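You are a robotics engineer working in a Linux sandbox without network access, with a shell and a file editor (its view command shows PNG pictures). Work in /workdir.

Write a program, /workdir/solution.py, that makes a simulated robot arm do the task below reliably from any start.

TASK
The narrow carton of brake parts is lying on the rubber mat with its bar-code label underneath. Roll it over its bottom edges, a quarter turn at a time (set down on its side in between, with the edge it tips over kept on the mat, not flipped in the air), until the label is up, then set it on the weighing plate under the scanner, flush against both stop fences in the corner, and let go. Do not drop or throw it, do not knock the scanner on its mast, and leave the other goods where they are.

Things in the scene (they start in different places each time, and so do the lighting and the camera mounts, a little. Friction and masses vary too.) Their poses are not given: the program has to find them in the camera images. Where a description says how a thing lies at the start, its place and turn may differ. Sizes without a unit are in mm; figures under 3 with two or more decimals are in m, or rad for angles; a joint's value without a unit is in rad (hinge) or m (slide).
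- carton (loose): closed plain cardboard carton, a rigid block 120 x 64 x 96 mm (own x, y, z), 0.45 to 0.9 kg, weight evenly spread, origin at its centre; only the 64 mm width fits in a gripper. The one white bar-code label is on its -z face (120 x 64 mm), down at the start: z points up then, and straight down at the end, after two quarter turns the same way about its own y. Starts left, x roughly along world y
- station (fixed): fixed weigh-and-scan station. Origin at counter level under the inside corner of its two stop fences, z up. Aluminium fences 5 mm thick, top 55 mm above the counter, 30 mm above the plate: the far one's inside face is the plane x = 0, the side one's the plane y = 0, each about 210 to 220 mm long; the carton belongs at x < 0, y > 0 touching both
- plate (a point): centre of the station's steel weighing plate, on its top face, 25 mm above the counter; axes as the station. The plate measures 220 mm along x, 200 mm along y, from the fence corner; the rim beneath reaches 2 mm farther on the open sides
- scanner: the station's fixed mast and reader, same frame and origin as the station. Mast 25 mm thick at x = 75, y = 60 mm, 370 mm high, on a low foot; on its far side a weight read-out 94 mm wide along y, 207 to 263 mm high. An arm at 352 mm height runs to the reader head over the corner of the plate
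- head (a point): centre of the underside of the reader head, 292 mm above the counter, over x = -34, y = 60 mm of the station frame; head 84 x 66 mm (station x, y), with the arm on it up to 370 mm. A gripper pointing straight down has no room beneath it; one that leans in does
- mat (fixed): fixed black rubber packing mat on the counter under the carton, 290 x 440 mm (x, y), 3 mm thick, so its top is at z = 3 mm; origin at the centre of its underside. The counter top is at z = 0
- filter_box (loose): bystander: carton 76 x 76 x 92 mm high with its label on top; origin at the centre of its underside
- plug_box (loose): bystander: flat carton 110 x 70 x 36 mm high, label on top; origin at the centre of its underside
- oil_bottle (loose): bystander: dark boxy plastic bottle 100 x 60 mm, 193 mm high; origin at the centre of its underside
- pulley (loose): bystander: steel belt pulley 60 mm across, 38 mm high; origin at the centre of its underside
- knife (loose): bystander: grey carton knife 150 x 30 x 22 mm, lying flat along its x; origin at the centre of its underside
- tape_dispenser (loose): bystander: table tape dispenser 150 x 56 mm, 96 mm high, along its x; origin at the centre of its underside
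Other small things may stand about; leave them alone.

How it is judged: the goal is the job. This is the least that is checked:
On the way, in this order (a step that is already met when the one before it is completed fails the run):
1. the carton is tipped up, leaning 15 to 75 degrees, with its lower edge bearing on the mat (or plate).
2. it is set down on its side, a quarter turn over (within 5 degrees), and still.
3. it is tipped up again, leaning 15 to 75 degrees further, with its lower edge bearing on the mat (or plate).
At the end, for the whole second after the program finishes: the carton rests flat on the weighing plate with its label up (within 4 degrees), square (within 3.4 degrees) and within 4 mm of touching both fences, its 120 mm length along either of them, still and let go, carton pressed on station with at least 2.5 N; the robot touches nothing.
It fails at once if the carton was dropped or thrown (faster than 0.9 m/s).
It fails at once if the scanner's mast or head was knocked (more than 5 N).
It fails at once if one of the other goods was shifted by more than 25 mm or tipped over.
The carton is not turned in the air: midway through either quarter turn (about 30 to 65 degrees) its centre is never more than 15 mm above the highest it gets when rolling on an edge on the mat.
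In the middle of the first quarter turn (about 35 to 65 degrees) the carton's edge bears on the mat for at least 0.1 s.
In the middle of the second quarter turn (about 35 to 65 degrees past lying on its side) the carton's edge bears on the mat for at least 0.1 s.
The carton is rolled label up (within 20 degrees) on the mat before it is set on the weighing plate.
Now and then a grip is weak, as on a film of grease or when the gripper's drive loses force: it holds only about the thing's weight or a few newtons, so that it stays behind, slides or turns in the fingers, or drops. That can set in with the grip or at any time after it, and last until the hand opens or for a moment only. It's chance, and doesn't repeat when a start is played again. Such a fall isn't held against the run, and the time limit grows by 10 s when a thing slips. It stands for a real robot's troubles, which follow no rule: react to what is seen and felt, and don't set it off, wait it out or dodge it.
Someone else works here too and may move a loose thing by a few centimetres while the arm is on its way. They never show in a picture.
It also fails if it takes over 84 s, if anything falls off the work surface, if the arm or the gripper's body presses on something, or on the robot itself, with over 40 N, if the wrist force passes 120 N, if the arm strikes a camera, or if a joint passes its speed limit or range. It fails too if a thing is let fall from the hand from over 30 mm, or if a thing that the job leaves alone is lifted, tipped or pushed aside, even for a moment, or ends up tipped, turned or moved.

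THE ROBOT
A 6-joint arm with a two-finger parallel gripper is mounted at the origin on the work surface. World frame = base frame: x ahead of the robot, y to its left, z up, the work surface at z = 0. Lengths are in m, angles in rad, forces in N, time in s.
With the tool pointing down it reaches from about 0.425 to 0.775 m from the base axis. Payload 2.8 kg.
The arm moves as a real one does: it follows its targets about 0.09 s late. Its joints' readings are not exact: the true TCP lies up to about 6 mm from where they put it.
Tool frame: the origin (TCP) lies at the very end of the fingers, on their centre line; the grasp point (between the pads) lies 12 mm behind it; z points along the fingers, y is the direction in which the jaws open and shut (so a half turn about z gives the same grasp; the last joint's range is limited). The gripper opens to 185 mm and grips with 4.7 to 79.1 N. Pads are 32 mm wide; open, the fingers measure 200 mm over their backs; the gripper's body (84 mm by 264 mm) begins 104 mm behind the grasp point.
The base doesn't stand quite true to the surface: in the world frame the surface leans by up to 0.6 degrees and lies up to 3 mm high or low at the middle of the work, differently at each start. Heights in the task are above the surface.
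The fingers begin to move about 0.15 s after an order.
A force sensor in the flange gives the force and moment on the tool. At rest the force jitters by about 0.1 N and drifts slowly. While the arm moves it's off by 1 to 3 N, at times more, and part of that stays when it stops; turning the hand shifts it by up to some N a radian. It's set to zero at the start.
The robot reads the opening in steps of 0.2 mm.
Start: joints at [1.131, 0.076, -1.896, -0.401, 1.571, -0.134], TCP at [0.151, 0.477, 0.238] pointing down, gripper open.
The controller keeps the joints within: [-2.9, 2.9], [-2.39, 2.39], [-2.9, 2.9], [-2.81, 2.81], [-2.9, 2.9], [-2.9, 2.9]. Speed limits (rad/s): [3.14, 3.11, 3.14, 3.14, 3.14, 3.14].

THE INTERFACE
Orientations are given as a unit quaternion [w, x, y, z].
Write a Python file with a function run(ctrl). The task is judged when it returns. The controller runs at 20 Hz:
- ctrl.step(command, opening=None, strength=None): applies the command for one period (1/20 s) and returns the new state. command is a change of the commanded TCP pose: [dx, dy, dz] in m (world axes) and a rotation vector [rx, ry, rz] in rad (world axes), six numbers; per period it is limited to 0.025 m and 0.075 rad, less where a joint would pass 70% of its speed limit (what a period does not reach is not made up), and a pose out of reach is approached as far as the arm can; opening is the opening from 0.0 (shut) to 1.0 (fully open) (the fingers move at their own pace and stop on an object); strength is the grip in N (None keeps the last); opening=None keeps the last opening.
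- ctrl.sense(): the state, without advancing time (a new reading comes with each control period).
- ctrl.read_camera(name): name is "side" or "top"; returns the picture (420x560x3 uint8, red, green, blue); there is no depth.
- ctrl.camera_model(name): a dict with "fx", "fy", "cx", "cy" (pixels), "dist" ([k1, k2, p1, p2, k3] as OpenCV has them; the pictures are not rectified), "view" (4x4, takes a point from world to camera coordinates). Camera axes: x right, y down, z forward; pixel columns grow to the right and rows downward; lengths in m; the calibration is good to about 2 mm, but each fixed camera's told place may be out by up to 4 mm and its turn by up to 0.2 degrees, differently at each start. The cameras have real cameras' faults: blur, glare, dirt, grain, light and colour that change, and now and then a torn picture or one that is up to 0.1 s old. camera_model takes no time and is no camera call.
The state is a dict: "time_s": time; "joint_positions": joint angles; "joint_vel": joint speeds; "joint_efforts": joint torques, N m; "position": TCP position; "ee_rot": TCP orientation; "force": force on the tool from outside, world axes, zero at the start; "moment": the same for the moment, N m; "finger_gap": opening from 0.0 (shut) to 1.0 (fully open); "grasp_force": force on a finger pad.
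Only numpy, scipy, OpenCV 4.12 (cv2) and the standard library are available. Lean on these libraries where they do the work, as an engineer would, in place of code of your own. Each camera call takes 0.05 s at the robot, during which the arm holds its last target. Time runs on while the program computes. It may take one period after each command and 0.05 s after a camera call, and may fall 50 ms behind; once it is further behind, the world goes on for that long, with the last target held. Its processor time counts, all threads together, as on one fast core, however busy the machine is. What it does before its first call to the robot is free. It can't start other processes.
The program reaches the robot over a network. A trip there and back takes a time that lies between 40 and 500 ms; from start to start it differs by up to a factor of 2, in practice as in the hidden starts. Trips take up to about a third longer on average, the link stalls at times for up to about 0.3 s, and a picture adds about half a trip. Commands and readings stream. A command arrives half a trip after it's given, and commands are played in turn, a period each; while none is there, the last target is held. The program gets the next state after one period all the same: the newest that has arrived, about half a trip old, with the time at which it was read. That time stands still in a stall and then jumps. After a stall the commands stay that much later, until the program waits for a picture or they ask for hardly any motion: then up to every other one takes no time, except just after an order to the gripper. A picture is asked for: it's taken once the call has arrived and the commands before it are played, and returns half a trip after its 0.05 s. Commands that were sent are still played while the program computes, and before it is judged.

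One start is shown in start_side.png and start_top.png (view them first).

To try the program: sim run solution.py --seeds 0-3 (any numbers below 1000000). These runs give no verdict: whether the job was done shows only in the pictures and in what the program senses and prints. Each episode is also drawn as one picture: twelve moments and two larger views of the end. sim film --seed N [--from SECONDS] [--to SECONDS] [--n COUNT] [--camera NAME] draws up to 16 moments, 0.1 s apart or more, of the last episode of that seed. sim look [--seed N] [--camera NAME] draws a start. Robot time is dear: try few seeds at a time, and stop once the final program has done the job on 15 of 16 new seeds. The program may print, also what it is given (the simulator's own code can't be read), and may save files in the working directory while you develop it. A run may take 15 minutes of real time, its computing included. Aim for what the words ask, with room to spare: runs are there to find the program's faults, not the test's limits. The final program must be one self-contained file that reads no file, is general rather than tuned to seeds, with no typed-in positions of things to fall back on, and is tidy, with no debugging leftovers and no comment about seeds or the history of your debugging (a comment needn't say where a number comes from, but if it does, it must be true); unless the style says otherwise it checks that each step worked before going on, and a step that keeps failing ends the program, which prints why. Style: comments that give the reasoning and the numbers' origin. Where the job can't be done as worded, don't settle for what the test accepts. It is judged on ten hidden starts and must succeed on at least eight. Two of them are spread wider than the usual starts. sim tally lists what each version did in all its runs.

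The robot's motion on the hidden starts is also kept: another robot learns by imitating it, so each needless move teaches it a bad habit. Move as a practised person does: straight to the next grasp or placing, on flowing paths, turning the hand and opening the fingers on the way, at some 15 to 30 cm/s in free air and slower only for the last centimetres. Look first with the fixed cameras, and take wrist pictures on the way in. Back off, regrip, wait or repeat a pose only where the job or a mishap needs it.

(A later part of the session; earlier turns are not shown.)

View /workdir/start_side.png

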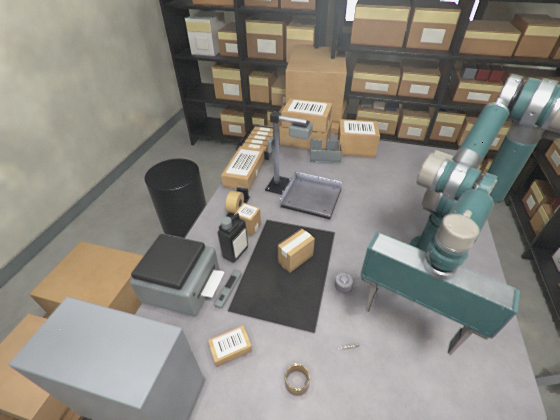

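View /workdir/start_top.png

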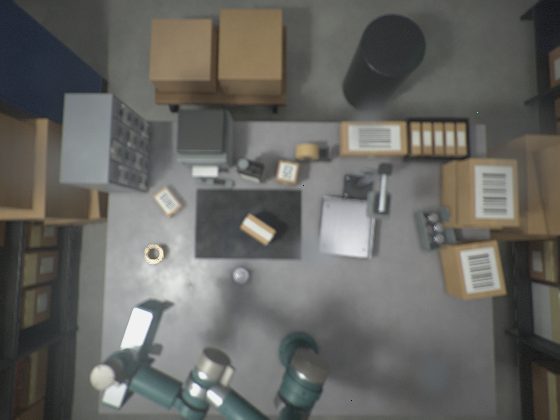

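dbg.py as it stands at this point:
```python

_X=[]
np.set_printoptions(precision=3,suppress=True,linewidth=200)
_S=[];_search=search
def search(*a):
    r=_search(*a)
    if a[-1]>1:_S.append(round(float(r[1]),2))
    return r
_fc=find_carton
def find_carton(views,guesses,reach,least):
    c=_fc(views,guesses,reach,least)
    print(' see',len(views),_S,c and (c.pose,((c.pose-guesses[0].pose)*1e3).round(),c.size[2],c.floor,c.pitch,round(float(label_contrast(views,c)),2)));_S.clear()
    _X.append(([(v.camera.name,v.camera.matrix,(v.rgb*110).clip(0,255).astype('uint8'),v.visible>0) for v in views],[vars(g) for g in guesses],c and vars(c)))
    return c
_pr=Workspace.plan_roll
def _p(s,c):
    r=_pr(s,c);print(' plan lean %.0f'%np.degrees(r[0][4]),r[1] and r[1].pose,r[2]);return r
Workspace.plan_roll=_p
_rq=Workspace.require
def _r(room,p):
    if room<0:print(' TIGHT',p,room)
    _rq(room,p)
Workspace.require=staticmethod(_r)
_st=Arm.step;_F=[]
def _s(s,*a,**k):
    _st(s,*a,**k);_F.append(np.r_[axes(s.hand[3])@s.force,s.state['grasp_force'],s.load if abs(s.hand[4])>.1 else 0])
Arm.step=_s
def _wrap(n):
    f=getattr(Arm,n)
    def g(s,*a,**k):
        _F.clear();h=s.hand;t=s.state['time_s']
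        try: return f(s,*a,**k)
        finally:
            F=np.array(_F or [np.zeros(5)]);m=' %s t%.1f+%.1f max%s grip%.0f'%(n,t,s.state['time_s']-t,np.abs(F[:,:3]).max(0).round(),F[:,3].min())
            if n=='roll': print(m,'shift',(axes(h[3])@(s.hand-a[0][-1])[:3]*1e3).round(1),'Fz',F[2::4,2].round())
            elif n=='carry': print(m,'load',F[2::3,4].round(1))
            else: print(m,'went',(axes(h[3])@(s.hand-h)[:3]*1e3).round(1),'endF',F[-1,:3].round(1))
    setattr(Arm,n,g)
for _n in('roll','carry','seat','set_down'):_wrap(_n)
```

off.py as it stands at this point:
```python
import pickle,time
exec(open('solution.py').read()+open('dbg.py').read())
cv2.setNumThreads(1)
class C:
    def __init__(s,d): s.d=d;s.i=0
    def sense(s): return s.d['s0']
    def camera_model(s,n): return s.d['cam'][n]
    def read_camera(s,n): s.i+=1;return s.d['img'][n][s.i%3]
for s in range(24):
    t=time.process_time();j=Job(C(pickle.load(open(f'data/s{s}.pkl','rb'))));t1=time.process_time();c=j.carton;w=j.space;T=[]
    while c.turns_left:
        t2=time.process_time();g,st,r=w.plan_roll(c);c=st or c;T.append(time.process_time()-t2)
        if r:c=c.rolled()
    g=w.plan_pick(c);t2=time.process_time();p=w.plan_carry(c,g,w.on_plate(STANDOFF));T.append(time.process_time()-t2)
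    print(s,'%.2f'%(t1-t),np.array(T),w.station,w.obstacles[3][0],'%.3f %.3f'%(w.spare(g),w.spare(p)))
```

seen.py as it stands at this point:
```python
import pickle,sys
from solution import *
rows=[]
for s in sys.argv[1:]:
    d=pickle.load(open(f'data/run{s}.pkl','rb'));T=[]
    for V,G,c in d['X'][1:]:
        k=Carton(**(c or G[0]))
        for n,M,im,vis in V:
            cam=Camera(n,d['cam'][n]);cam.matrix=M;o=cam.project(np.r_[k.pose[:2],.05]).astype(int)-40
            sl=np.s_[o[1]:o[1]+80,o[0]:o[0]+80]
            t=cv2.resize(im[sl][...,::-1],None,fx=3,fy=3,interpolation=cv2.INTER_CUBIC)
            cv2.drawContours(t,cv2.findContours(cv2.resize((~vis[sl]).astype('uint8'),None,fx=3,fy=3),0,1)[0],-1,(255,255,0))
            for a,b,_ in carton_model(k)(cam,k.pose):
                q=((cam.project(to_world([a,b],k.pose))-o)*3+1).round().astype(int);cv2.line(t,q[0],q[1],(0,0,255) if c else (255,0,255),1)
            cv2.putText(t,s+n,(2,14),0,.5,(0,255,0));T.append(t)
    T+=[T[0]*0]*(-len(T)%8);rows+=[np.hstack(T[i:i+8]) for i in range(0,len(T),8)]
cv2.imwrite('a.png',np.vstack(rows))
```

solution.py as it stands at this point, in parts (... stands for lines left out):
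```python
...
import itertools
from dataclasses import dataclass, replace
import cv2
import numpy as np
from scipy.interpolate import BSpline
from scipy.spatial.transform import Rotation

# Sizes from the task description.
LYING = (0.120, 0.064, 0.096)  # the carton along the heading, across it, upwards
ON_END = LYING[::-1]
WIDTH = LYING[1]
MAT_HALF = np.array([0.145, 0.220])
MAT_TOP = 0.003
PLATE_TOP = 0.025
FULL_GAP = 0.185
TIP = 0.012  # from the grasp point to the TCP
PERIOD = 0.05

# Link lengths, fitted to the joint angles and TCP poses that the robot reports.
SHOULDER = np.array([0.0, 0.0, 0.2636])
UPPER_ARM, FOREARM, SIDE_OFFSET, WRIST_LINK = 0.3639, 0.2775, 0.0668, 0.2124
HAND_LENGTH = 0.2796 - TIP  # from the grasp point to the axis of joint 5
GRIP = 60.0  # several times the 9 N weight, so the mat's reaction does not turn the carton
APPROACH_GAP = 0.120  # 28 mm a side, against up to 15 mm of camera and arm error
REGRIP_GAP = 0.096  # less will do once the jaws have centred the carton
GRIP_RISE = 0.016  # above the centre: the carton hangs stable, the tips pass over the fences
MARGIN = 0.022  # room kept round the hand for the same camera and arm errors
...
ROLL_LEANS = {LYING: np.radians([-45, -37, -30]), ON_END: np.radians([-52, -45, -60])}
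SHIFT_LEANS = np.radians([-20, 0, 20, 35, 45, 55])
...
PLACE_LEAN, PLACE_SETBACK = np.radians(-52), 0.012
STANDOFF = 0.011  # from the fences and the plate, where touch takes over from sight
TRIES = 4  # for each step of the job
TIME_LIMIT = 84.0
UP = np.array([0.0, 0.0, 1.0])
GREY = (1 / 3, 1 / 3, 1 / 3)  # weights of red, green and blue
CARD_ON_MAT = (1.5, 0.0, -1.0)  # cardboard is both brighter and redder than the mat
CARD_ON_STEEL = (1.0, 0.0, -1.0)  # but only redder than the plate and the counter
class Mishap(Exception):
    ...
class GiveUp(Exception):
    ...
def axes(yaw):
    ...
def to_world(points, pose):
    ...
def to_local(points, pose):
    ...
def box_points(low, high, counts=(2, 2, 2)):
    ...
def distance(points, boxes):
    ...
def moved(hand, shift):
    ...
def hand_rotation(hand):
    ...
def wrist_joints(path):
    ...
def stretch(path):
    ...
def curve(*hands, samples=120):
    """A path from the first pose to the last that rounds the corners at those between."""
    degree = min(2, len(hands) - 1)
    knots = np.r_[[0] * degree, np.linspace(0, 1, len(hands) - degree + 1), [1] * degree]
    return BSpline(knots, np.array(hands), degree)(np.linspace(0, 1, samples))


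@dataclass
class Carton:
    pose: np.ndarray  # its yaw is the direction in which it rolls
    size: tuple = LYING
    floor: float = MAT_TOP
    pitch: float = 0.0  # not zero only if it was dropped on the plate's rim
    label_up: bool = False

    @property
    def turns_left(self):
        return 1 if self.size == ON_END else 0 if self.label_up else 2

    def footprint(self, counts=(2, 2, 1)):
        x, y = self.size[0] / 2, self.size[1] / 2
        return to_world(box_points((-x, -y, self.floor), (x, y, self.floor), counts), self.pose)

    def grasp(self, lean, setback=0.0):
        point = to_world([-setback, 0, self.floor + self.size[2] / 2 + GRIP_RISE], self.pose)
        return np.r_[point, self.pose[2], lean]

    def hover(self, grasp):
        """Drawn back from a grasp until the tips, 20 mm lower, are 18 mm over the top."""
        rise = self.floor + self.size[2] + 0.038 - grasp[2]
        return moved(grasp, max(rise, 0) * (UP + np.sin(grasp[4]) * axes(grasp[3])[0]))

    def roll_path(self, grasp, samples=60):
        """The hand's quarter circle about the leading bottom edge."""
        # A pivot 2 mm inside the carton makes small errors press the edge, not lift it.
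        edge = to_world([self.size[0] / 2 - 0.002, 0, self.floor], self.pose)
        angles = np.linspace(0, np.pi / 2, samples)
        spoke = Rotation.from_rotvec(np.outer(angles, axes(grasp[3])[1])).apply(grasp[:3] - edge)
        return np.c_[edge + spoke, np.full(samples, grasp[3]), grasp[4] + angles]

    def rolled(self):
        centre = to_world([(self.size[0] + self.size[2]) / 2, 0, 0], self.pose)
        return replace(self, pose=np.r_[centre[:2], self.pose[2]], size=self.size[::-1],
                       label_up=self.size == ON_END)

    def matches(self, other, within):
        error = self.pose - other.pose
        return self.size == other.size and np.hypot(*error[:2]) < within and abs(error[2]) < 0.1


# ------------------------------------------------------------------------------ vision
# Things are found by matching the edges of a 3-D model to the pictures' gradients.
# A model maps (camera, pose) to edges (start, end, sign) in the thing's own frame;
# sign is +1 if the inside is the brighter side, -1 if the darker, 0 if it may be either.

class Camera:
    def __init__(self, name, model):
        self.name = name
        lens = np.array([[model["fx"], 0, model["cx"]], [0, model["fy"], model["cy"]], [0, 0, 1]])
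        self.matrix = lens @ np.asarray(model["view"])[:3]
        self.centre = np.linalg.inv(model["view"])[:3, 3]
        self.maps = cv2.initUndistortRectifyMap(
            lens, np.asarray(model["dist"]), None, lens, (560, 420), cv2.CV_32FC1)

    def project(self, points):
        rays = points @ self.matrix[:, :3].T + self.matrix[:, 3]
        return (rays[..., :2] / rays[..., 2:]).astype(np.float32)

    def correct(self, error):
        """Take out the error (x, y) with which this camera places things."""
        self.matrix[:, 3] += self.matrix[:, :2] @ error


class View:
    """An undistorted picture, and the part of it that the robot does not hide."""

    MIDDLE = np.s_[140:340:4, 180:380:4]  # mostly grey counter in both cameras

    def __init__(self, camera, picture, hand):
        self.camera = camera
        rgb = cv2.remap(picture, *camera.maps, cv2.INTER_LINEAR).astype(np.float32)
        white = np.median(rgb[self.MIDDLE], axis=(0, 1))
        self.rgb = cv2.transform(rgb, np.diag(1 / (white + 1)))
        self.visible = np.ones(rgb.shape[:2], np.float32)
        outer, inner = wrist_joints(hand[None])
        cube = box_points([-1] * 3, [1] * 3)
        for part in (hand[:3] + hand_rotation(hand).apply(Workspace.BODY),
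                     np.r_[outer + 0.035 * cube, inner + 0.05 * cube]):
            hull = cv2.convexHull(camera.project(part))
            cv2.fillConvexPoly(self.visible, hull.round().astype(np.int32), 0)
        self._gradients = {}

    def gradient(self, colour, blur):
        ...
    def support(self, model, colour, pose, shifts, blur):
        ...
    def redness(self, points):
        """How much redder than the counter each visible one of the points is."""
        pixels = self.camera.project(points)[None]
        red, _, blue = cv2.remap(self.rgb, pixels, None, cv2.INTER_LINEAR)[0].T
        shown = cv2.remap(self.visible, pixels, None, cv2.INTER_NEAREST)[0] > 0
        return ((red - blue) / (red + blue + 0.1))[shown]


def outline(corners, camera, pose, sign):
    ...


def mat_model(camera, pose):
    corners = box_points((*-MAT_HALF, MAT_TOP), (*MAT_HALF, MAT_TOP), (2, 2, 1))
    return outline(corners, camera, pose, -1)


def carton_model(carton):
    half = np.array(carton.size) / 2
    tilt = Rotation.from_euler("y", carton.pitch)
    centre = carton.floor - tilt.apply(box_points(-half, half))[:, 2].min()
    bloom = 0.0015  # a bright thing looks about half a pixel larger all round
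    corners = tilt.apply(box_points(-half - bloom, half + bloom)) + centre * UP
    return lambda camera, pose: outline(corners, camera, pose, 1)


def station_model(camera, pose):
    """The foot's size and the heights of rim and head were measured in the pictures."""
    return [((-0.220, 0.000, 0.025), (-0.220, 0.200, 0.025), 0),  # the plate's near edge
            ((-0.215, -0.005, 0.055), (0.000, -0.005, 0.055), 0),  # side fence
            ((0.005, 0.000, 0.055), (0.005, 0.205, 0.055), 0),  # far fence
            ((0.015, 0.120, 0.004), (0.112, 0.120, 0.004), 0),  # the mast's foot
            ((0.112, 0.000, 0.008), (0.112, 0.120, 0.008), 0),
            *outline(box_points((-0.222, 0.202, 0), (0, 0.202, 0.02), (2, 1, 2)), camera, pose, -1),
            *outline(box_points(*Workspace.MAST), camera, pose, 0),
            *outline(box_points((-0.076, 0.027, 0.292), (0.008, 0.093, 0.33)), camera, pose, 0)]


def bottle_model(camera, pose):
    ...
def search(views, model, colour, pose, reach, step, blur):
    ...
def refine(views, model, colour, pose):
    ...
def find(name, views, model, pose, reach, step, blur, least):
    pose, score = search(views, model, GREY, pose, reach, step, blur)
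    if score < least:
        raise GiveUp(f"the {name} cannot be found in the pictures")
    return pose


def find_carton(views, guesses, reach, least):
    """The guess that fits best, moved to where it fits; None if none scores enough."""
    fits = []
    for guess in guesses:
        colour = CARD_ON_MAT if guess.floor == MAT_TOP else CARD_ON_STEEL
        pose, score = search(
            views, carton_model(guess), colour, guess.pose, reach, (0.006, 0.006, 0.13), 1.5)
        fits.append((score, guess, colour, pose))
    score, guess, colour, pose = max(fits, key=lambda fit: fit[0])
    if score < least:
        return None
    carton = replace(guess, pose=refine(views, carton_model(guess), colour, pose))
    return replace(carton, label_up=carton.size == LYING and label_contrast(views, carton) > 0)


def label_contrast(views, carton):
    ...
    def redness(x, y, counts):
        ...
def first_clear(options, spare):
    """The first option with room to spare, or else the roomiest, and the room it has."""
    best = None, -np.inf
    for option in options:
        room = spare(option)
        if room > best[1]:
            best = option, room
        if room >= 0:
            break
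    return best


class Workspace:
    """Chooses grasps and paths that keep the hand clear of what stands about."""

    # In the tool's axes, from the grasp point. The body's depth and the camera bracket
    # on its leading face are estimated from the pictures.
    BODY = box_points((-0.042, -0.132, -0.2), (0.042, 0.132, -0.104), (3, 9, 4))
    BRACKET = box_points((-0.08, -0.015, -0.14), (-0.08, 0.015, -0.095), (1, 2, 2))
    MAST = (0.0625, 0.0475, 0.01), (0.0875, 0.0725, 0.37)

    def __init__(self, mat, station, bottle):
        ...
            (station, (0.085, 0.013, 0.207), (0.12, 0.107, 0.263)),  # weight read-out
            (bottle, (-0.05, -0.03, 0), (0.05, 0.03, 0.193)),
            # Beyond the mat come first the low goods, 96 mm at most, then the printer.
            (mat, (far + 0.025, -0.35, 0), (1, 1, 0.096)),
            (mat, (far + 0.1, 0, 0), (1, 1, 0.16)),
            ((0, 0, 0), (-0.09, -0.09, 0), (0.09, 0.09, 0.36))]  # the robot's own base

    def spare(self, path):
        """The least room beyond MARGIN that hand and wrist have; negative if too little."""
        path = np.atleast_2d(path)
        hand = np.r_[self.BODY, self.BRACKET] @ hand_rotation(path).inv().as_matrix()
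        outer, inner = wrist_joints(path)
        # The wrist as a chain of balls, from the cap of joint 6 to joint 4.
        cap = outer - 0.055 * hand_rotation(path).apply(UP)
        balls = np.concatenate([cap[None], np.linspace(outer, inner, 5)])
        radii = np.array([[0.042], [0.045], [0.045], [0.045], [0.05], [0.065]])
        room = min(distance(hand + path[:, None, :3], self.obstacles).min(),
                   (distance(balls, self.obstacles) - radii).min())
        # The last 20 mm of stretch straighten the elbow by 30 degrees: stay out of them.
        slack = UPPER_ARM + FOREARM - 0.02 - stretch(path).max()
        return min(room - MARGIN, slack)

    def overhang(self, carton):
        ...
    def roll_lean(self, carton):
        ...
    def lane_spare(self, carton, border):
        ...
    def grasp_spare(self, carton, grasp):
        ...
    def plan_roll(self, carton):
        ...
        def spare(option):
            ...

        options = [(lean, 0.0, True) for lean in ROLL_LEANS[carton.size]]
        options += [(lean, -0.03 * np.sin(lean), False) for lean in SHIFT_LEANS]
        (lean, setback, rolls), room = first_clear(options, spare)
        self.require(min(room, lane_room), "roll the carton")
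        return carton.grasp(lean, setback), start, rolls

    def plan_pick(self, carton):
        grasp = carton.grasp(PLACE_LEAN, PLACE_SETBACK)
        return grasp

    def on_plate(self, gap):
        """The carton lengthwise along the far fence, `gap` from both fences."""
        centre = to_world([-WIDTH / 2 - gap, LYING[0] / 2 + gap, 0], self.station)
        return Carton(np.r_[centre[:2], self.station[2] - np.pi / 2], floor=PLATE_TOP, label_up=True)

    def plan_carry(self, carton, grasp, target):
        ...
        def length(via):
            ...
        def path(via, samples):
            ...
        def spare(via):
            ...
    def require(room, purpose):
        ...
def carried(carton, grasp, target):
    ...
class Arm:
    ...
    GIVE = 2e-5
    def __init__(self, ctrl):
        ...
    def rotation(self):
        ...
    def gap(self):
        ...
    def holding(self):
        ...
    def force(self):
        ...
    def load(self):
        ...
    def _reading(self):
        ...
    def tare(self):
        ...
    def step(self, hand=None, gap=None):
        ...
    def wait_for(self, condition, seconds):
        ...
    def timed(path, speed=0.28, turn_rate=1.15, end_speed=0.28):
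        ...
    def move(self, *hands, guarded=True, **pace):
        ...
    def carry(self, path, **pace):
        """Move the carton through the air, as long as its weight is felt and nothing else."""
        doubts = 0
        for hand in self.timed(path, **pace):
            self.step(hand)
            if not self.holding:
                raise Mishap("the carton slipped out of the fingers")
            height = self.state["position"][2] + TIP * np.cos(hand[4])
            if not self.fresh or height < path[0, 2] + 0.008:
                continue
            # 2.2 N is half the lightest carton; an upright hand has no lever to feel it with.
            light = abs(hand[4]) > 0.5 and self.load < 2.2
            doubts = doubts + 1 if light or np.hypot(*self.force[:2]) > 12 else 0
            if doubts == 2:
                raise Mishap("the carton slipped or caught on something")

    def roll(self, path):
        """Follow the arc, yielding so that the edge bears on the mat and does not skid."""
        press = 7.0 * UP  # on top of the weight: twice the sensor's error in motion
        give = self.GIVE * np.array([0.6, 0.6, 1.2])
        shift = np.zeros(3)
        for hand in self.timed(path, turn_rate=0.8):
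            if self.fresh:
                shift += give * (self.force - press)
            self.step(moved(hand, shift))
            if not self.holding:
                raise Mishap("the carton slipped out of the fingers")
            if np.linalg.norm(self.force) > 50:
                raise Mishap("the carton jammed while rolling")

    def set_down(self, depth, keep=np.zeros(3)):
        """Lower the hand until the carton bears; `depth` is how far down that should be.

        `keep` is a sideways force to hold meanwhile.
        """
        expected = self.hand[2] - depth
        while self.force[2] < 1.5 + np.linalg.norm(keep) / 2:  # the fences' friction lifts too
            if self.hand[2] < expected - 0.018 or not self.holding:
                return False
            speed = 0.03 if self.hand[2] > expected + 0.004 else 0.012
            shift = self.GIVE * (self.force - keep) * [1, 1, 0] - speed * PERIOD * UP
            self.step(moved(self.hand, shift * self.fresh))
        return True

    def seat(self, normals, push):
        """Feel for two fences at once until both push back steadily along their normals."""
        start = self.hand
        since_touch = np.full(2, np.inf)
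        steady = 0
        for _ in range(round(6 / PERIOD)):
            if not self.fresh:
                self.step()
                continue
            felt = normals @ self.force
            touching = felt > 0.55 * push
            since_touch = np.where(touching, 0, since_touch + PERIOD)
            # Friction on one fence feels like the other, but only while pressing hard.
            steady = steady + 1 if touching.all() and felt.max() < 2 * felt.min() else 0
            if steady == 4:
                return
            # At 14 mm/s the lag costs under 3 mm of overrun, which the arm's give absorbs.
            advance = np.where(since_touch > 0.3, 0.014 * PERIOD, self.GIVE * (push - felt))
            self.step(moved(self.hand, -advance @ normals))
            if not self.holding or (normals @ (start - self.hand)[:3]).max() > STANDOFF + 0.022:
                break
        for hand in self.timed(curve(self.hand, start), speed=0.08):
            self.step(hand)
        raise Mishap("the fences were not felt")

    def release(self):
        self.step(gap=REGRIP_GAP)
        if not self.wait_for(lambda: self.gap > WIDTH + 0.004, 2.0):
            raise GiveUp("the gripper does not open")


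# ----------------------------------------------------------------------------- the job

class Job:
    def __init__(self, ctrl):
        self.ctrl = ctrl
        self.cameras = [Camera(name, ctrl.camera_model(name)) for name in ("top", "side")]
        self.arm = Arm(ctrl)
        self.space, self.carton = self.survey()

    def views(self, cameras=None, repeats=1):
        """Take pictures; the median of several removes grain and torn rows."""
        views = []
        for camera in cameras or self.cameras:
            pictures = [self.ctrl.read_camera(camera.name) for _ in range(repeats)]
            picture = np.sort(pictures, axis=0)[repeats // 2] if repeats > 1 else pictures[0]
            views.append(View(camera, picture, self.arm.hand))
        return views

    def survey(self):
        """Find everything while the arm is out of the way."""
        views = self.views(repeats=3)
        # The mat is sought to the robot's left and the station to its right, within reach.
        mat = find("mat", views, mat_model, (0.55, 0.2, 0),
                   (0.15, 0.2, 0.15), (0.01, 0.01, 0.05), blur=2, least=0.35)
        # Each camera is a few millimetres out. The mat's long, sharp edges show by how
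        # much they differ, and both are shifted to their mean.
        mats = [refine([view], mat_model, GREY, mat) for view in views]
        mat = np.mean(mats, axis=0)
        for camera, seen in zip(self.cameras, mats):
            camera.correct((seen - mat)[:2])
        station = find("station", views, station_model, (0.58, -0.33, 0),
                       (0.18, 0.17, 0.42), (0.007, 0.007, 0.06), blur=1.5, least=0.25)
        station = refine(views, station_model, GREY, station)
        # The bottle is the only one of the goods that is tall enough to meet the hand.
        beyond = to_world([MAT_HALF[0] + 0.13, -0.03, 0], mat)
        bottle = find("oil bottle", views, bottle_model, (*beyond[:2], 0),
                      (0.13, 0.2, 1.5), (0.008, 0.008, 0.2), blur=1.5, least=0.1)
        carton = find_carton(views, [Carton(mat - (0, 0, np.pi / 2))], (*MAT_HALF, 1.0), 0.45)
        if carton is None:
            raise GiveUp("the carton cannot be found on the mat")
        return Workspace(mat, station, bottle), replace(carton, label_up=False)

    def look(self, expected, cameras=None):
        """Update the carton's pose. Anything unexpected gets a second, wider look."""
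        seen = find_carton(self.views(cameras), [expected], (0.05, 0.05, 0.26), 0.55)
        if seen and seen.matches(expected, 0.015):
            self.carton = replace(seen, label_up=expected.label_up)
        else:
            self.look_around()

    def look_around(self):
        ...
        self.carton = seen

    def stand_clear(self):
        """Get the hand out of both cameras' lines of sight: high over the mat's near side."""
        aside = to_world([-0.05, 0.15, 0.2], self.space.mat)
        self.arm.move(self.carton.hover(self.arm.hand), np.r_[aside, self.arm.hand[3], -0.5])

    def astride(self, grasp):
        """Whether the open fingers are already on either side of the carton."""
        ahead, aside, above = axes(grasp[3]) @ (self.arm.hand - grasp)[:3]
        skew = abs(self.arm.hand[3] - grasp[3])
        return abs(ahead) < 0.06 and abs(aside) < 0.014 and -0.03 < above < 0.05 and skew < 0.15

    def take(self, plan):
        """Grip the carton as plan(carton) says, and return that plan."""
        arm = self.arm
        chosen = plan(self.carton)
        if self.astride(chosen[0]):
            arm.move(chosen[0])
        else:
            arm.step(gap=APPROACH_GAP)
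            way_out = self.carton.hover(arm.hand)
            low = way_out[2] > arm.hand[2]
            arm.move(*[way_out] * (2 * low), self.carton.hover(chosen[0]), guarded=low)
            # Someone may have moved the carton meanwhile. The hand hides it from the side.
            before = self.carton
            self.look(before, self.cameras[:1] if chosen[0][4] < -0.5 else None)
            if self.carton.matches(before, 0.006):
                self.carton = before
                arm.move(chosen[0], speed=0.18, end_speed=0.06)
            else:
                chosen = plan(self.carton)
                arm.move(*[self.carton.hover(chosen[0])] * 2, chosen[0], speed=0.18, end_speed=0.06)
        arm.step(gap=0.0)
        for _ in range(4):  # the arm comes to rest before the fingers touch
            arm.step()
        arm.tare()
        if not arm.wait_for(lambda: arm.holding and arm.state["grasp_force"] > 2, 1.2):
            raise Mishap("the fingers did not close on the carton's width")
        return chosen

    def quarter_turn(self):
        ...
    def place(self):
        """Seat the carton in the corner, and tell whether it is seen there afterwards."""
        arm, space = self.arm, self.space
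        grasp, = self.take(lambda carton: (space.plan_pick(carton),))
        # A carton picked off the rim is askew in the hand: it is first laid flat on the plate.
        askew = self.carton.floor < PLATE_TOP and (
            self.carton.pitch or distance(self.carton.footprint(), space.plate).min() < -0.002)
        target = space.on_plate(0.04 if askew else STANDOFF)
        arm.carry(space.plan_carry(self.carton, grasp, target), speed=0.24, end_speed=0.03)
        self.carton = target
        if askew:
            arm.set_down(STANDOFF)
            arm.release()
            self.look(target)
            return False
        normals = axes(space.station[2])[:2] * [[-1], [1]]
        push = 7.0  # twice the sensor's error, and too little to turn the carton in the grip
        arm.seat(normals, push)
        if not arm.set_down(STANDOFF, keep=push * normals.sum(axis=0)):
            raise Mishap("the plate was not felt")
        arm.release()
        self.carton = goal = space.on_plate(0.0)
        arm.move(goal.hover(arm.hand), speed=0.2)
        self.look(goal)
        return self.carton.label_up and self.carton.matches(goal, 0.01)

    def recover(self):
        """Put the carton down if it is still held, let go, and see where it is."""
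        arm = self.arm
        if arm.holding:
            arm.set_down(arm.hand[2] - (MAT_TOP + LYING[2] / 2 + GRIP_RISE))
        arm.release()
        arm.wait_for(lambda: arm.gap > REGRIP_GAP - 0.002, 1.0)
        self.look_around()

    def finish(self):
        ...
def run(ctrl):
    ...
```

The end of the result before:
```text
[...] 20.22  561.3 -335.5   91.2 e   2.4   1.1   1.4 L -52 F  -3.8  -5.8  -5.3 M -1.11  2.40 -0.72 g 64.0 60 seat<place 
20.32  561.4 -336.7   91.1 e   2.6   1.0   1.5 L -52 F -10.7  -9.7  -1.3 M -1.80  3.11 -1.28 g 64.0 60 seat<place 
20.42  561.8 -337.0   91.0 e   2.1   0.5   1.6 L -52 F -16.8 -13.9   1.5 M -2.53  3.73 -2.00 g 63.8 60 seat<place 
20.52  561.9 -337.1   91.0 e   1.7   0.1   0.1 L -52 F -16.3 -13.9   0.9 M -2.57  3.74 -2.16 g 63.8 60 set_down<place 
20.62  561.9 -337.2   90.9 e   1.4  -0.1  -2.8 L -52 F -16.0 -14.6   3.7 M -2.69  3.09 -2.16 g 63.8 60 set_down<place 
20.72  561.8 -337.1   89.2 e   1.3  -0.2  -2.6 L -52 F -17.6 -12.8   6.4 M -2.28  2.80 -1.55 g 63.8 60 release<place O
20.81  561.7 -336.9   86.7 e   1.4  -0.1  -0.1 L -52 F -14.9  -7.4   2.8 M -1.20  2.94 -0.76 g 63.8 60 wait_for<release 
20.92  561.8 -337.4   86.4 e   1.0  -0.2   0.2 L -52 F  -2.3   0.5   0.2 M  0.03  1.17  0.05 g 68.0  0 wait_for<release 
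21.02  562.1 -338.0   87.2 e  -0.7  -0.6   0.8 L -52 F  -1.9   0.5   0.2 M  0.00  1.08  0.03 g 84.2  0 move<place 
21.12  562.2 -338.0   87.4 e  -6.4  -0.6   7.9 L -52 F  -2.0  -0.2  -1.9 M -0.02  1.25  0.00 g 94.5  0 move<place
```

```bash
cd /workdir; cat > ed.py <<'E'
class Ed:
    def __init__(s,f='solution.py'): s.f=f;s.t=open(f).read()
    def r(s,a,b):
        assert s.t.count(a)==1,(s.t.count(a),a);s.t=s.t.replace(a,b)
    def between(s,a,z,b):
        assert s.t.count(a)==1,a
        i=s.t.index(a);j=s.t.index(z,i+1);s.t=s.t[:i]+b+s.t[j:]
    def save(s): open(s.f,'w').write(s.t)
E
python3 - <<'E'
from ed import Ed
e=Ed()
e.between("        # A pivot 2 mm inside","    def rolled",'''        edge = to_world([self.size[0] / 2, 0, self.floor], self.pose)
        angles = np.linspace(0, np.pi / 2, samples)
        spoke = Rotation.from_rotvec(np.outer(angles, axes(grasp[3])[1])).apply(grasp[:3] - edge)
        # Sinking the arc by 2 mm between its ends makes small errors press the edge, not lift it.
        spoke[:, 2] -= 0.002 * np.sqrt(np.sin(2 * angles))
        return np.c_[edge + spoke, np.full(samples, grasp[3]), grasp[4] + angles]

''')
e.r("    def footprint(self",'''    def posture(self):
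        """The turn and the shift that take the carton's own axes to those of its pose."""
        turn = Rotation.from_euler("y", (2 - self.turns_left) * np.pi / 2 + self.pitch)
        return turn, (self.floor - turn.apply(box_points(-HALF, HALF))[:, 2].min()) * UP

    def footprint(self''')
e.r("WIDTH = LYING[1]\n","WIDTH = LYING[1]\nHALF = np.array(LYING) / 2\n")
e.between("def carton_model","def station_model",'''def carton_model(carton):
    turn, centre = carton.posture()
    bloom = 0.0015  # a bright thing looks about half a pixel larger all round
    corners = turn.apply(box_points(-HALF - bloom, HALF + bloom)) + centre
    return lambda camera, pose: outline(corners, camera, pose, 1)


''')
e.r("def __init__(self, camera, picture, hand):","def __init__(self, camera, picture, screens=()):")
e.r("that the robot does not hide.","that none of the `screens` hides.")
e.between("        outer, inner = wrist_joints(hand[None])","            cv2.fillConvex","        for corners in screens:\n            hull = cv2.convexHull(camera.project(corners))\n")
e.r("How much redder than the counter each visible one of the points is.","How much redder than the counter each of the points is, and which are visible.")
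e.r("((red - blue) / (red + blue + 0.1))[shown]","(red - blue) / (red + blue + 0.1), shown")
e.r("box_points((-0.076, 0.027, 0.292), (0.008, 0.093, 0.33))","box_points(*Workspace.HEAD)")
e.r("(0.0875, 0.0725, 0.37)\n","(0.0875, 0.0725, 0.37)\n    HEAD = (-0.076, 0.027, 0.292), (0.008, 0.093, 0.33)\n")
e.r("(-0.08, 0.015, -0.095), (1, 2, 2))","(-0.042, 0.015, -0.095))")
e.between("def find_carton","# -----",'''def find_carton(views, guesses, colour, reach, least, possible=lambda carton: True):
    """The guess that fits best, moved to where it fits; None if none scores enough."""
    best = None
    for guess in guesses:
        model = carton_model(guess)
        pose, edges = search(views, model, colour, guess.pose, reach, (0.006, 0.006, 0.13), 1.5)
        carton = replace(guess, pose=refine(views, model, colour, pose))
        score = (edges + markings(views, carton)) / 2
        if score > least and possible(carton):
            best, least = carton, score
    return best


def markings(views, carton):
    """Correlation of the pictures with where this carton should be brown and where white.

    This tells which way up it is. As measured in the pictures, the label is 96 x 50 mm;
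    the tape opposite is 24 mm wide and runs 20 mm down both ends.
    """
    lattice = box_points(-HALF, HALF, (21, 12, 17))
    faces = np.isclose(np.abs(lattice), HALF)
    off_edges = faces.sum(axis=1) == 1
    own, normals = lattice[off_edges], (faces * np.sign(lattice))[off_edges]
    x, y, _ = np.abs(own).T
    white = ((normals[:, 2] < 0) & (x < 0.049) & (y < 0.025)
             | (own[:, 2] > HALF[2] - 0.02) & (y < 0.012))
    turn, centre = carton.posture()
    points = to_world(turn.apply(own) + centre, carton.pose)
    normals = turn.apply(normals) @ axes(carton.pose[2])
    samples = []
    for view in views:
        redness, shown = view.redness(points)
        sight = view.camera.centre - points.mean(axis=0)
        shown &= normals @ sight > 0.35 * np.linalg.norm(sight)  # not seen edge-on
        samples.append(np.c_[redness, ~white][shown])
    samples = np.concatenate(samples)
    return np.corrcoef(samples.T)[0, 1] if len(samples) > 30 and samples.std(axis=0).all() else 0.0


''')
e.r("    def spare(self, path):",'''    def screens(self, hand):
        """The corners of the solids that may hide the carton from a camera."""
        outer, inner = wrist_joints(hand[None])
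        cube = box_points([-1] * 3, [1] * 3)
        return [hand[:3] + hand_rotation(hand).apply(self.BODY),
                hand[:3] + hand_rotation(hand).apply(self.BRACKET),
                np.r_[outer + 0.035 * cube, inner + 0.05 * cube],
                to_world(box_points(*self.HEAD), self.station)]

    def over_plate(self, carton):
        """The share of the carton's footprint that is over the plate."""
        outline_points = replace(carton, floor=PLATE_TOP / 2).footprint((13, 7, 1))
        return np.mean(distance(outline_points, self.plate) < 0)

    def can_rest(self, carton):
        """Whether there is something at the right height to bear the carton as it lies."""
        share = self.over_plate(carton)
        if carton.pitch:
            return 0 < share < 0.7
        return share > 0.45 if carton.floor == PLATE_TOP else share < 0.1

    def spare(self, path):''')
e.between("    def plan_pick","    def on_plate","")
e.r("lambda carton: (space.plan_pick(carton),)","lambda carton: (carton.grasp(PLACE_LEAN, PLACE_SETBACK),)")
e.between("    def roll(self, path)","    def release",'''    def roll(self, path):
        """Follow the arc, yielding so that the edge bears on the mat and does not skid."""
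        give = self.GIVE * np.array([0.6, 0.6, 1.0])
        shift = np.zeros(3)
        for hand in self.timed(path, turn_rate=0.8, end_speed=0.008):
            to_go = path[-1, 4] - hand[4]
            # 10 N on top of the weight outlasts the dip of about 12 N when a joint reverses.
            # It fades over the last 15 degrees, for a soft landing.
            press = 10.0 * min(1, to_go / 0.26) * UP
            if self.fresh:
                shift += give * (self.force - press)
            self.step(moved(hand, shift))
            if not self.holding:
                raise Mishap("the carton slipped out of the fingers")
            if to_go < 0.07 and self.force[2] > 25:
                return  # it has landed a little early
            if np.linalg.norm(self.force) > 55:
                raise Mishap("the carton jammed while rolling")

    def set_down(self, depth):
        """Lower the hand until the carton bears; `depth` is how far down that should be."""
        expected = self.hand[2] - depth
        while self.force[2] < 1.0:
            if self.hand[2] < expected - 0.018 or not self.holding:
                return False
            speed = 0.03 if self.hand[2] > expected + 0.003 else 0.012
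            self.step(moved(self.hand, -speed * PERIOD * UP * self.fresh))
        # The command has run some 3 mm ahead of the arm; left there it would press with 30 N.
        self.step(moved(self.hand, max(self.height - self.hand[2], 0) * UP))
        return True

    def seat(self, normals):
        """Slide the carton over the plate until two fences push back along their normals."""
        push = 8.0  # more than the carton's friction on the plate, and than the sensor's error
        start = self.hand
        since_touch = np.full(2, np.inf)
        blocked = []  # positions, for as long as both fences have been felt
        for _ in range(round(6 / PERIOD)):
            if not self.fresh:
                self.step()
                continue
            felt = normals @ self.force
            # Friction on the plate or on one fence must not be taken for the other fence.
            friction = 0.35 * np.maximum(felt[::-1], self.force[2])
            touching = felt > np.maximum(friction + 2, 0.7 * push)
            blocked = blocked + [normals @ self.state["position"]] if touching.all() else []
            if len(blocked) >= 4 and np.ptp(blocked[-4:], axis=0).max() < 0.0004:
                return
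            since_touch = np.where(felt > 0.7 * push, 0, since_touch + PERIOD)
            # At 12 mm/s the lag costs 2 mm of overrun, which the arm's give absorbs.
            advance = np.where(since_touch > 0.2, 0.012 * PERIOD, self.GIVE * (1.5 * push - felt))
            rise = self.GIVE * max(self.force[2] - 0.3 * felt.sum(), 0)
            self.step(moved(self.hand, rise * UP - advance @ normals))
            if not self.holding or (normals @ (start - self.hand)[:3]).max() > STANDOFF + 0.022:
                break
        for hand in self.timed(curve(self.hand, start), speed=0.08):
            self.step(hand)
        raise Mishap("the fences were not felt")

''')
e.r('''            height = self.state["position"][2] + TIP * np.cos(hand[4])
            if not self.fresh or height <''','''            if not self.fresh or self.height <''')
e.r('''    @property
    def gap''','''    @property
    def height(self):
        """Of the grasp point, as measured."""
        return self.state["position"][2] - TIP * self.rotation.apply(UP)[2]

    @property
    def gap''')
e.r("        self.space, self.carton = self.survey()","        self.home = self.arm.hand\n        self.space, self.carton = self.survey()")
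e.r("def views(self, cameras=None, repeats=1)","def views(self, screens=(), cameras=None, repeats=1)")
e.r("View(camera, picture, self.arm.hand)","View(camera, picture, screens)")
e.r("carton = find_carton(views, [Carton(mat - (0, 0, np.pi / 2))], (*MAT_HALF, 1.0), 0.45)","guess = Carton(mat - (0, 0, np.pi / 2))  # it rolls along the mat towards the station\n        carton = find_carton(views, [guess], CARD_ON_MAT, (*MAT_HALF, 1.0), least=0.35)")
e.r("replace(carton, label_up=False)","carton")
e.between("    def look(self","    def astride",'''    def look(self, expected, cameras=None, within=0.015):
        """Update the carton's pose. Anything unexpected gets a second, wider look."""
        views = self.views(self.space.screens(self.arm.hand), cameras)
        colour = CARD_ON_MAT if expected.floor == MAT_TOP else CARD_ON_STEEL
        seen = find_carton(views, [expected], colour, (0.06, 0.06, 0.39), least=0.5)
        if seen and seen.matches(expected, within):
            self.carton = seen
        else:
            self.look_around()

    def look_around(self):
        """Find the carton near the hand, whichever way it has come to rest."""
        arm, space = self.arm, self.space
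        near = np.r_[arm.hand[:2], space.mat[2] - np.pi / 2]
        label_up = Carton(near, label_up=True)
        guesses, colour = [label_up, Carton(near, ON_END)], CARD_ON_MAT
        if self.carton.label_up:  # it was on its way to the station
            guesses += [replace(guess, floor=PLATE_TOP) for guess in guesses]
            guesses.append(replace(label_up, floor=0.0, pitch=-0.3))
            colour = CARD_ON_STEEL
        else:
            guesses.append(Carton(near))
        views = self.views(space.screens(arm.hand))
        seen = find_carton(views, guesses, colour, (0.08, 0.15, 0.65), 0.58, space.can_rest)
        if seen is None:
            # Only from its starting pose is the arm sure to hide nothing.
            arm.move(*self.way_out(), self.home, guarded=False)
            views = self.views(space.screens(arm.hand), repeats=3)
            seen = find_carton(views, guesses, colour, (0.15, 0.22, 1.5), 0.42, space.can_rest)
        if seen is None:
            raise GiveUp("the carton is lost from sight, or lies so that it cannot be gripped")
        self.carton = seen

    def way_out(self):
        """Back along the fingers, then up until the side camera sees under the hand."""
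        hand = self.arm.hand
        if hand[2] > 0.2:
            return [hand]
        back = min(np.sin(hand[4]), 0) * axes(hand[3])[0]
        way = np.array([moved(hand, 0.085 * back + 0.045 * UP),
                        moved(hand, 0.095 * back + (0.26 - hand[2]) * UP)])
        way[:, 4] = min(hand[4], 0)  # leaning forward, it would rise into the reader head
        return way

''')
e.between("            way_out = self.carton.hover","        arm.step(gap=0.0)",'''            hover = self.carton.hover(chosen[0])
            clear = self.carton.hover(arm.hand)
            low = clear[2] > arm.hand[2]
            # A pose given twice is passed through, so the fingers first leave the carton.
            arm.move(*([clear, clear] if low else []), hover, guarded=low)
            # Someone may have moved the carton meanwhile. A hand that leans back hides it
            # from the side camera, and in the station from both.
            before = self.carton
            if not before.label_up:
                self.look(before, self.cameras[:1] if hover[4] < -0.5 else None, within=0.05)
            if self.carton.matches(before, 0.006):
                self.carton, detour = before, []  # the earlier look was the better one
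            else:
                chosen = plan(self.carton)
                detour = [self.carton.hover(chosen[0])] * 2
            arm.move(*detour, chosen[0], speed=0.18, end_speed=0.06)
''')
e.r("and abs(error[2]) < 0.1","and abs(error[2]) < 10 * within")
e.r('''        error = self.pose - other.pose
        return self.size == other.size and np.hypot(*error[:2]) < within and abs(error[2]) < 10 * within''','''        """Whether both lie alike; a turn counts by how far it moves a point 0.1 m out."""
        x, y, yaw = self.pose - other.pose
        return self.size == other.size and max(np.hypot(x, y), 0.1 * abs(yaw)) < within''')
e.between("        askew = self","    def recover",'''        askew = self.carton.pitch != 0
        target = space.on_plate(0.04 if askew else STANDOFF)
        arm.carry(space.plan_carry(self.carton, grasp, target), speed=0.24, end_speed=0.03)
        self.carton = target
        if not arm.set_down(STANDOFF):
            raise Mishap("the plate was not felt")
        if askew:
            arm.release()
            return False
        arm.seat(axes(space.station[2])[:2] * [[-1], [1]])
        arm.release()
        self.carton = goal = space.on_plate(0.0)
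        arm.move(*self.way_out(), speed=0.24, guarded=False)
        self.look(goal)
        # Touch has shown that it is flush. Sight, good to about 8 mm, shows that it stayed.
        return self.carton.label_up and self.carton.matches(goal, 0.012)

''')
e.save()
e=Ed('dbg.py')
e.r("def find_carton(views,guesses,reach,least):\n    c=_fc(views,guesses,reach,least)","_mk=markings\ndef markings(*a):\n    r=_mk(*a);_S.append('%.2f'%r);return r\ndef find_carton(views,guesses,*a,**k):\n    c=_fc(views,guesses,*a,**k)")
e.r("c.size[2],c.floor,c.pitch,round(float(label_contrast(views,c)),2)","c.turns_left,c.floor,c.pitch");e.save()
e=Ed('off.py');e.r("w.plan_pick(c)","c.grasp(PLACE_LEAN,PLACE_SETBACK)");e.save()
E
cat > re.txt <<'E'
import pickle,sys
from solution import *
np.set_printoptions(precision=3,suppress=True)
for s in sys.argv[1:]:
    d=pickle.load(open(f'data/run{s}.pkl','rb'))
    for V,G,c in d['X'][:4]:
        vs=[]
        for n,M,im,vis in V:
            cam=Camera(n,d['cam'][n]);cam.matrix=M;v=View(cam,im);v.rgb=im.astype('f')/110;v.visible=vis.astype('f');vs.append(v)
        o=[]
        for col in(CARD_ON_MAT,CARD_ON_STEEL):
          for g in(Carton(c['pose']),Carton(c['pose'],ON_END),Carton(c['pose'],label_up=True)):
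            m=carton_model(g);p,e=search(vs,m,col,g.pose,(.06,.06,.3),(.006,.006,.13),1.5);g.pose=refine(vs,m,col,p);o.append('%.2f/%5.2f'%(e,markings(vs,g)))
          o.append('|')
        print(s,len(vs),Carton(**c).turns_left,*o)
E
python3 - 0 1 2 < re.txt
```

```text
0 2 2 0.86/ 0.84 0.86/ 0.00 0.86/ 0.49 | 0.85/ 0.84 0.81/-0.01 0.85/ 0.49 |
0 1 2 0.77/ 0.76 0.76/ 0.28 0.77/ 0.42 | 0.84/ 0.76 0.78/ 0.28 0.84/ 0.42 |
0 2 1 0.83/ 0.00 0.85/ 0.88 0.83/-0.40 | 0.84/-0.00 0.85/ 0.88 0.84/-0.41 |
0 2 0 0.84/ 0.30 0.81/-0.54 0.84/ 0.83 | 0.81/ 0.30 0.79/-0.54 0.81/ 0.82 |
1 2 2 0.88/ 0.80 0.81/-0.08 0.88/ 0.54 | 0.87/ 0.80 0.81/-0.08 0.87/ 0.54 |
1 1 2 0.87/ 0.69 0.80/ 0.25 0.87/ 0.63 | 0.88/ 0.69 0.78/ 0.25 0.88/ 0.63 |
1 2 1 0.82/ 0.04 0.85/ 0.82 0.82/-0.35 | 0.85/ 0.04 0.88/ 0.83 0.85/-0.35 |
1 2 0 0.86/ 0.30 0.73/-0.54 0.86/ 0.80 | 0.84/ 0.30 0.72/-0.53 0.84/ 0.81 |
2 2 2 0.84/ 0.86 0.84/ 0.07 0.84/ 0.48 | 0.78/ 0.86 0.76/ 0.07 0.78/ 0.48 |
2 1 2 0.78/ 0.78 0.76/ 0.28 0.78/ 0.54 | 0.68/ 0.78 0.62/ 0.29 0.68/ 0.55 |
2 2 2 0.79/ 0.81 0.76/ 0.36 0.79/ 0.49 | 0.70/ 0.82 0.64/ 0.35 0.70/ 0.50 |
2 2 1 0.74/-0.01 0.76/ 0.86 0.74/-0.40 | 0.76/-0.00 0.77/ 0.87 0.76/-0.40 |
```

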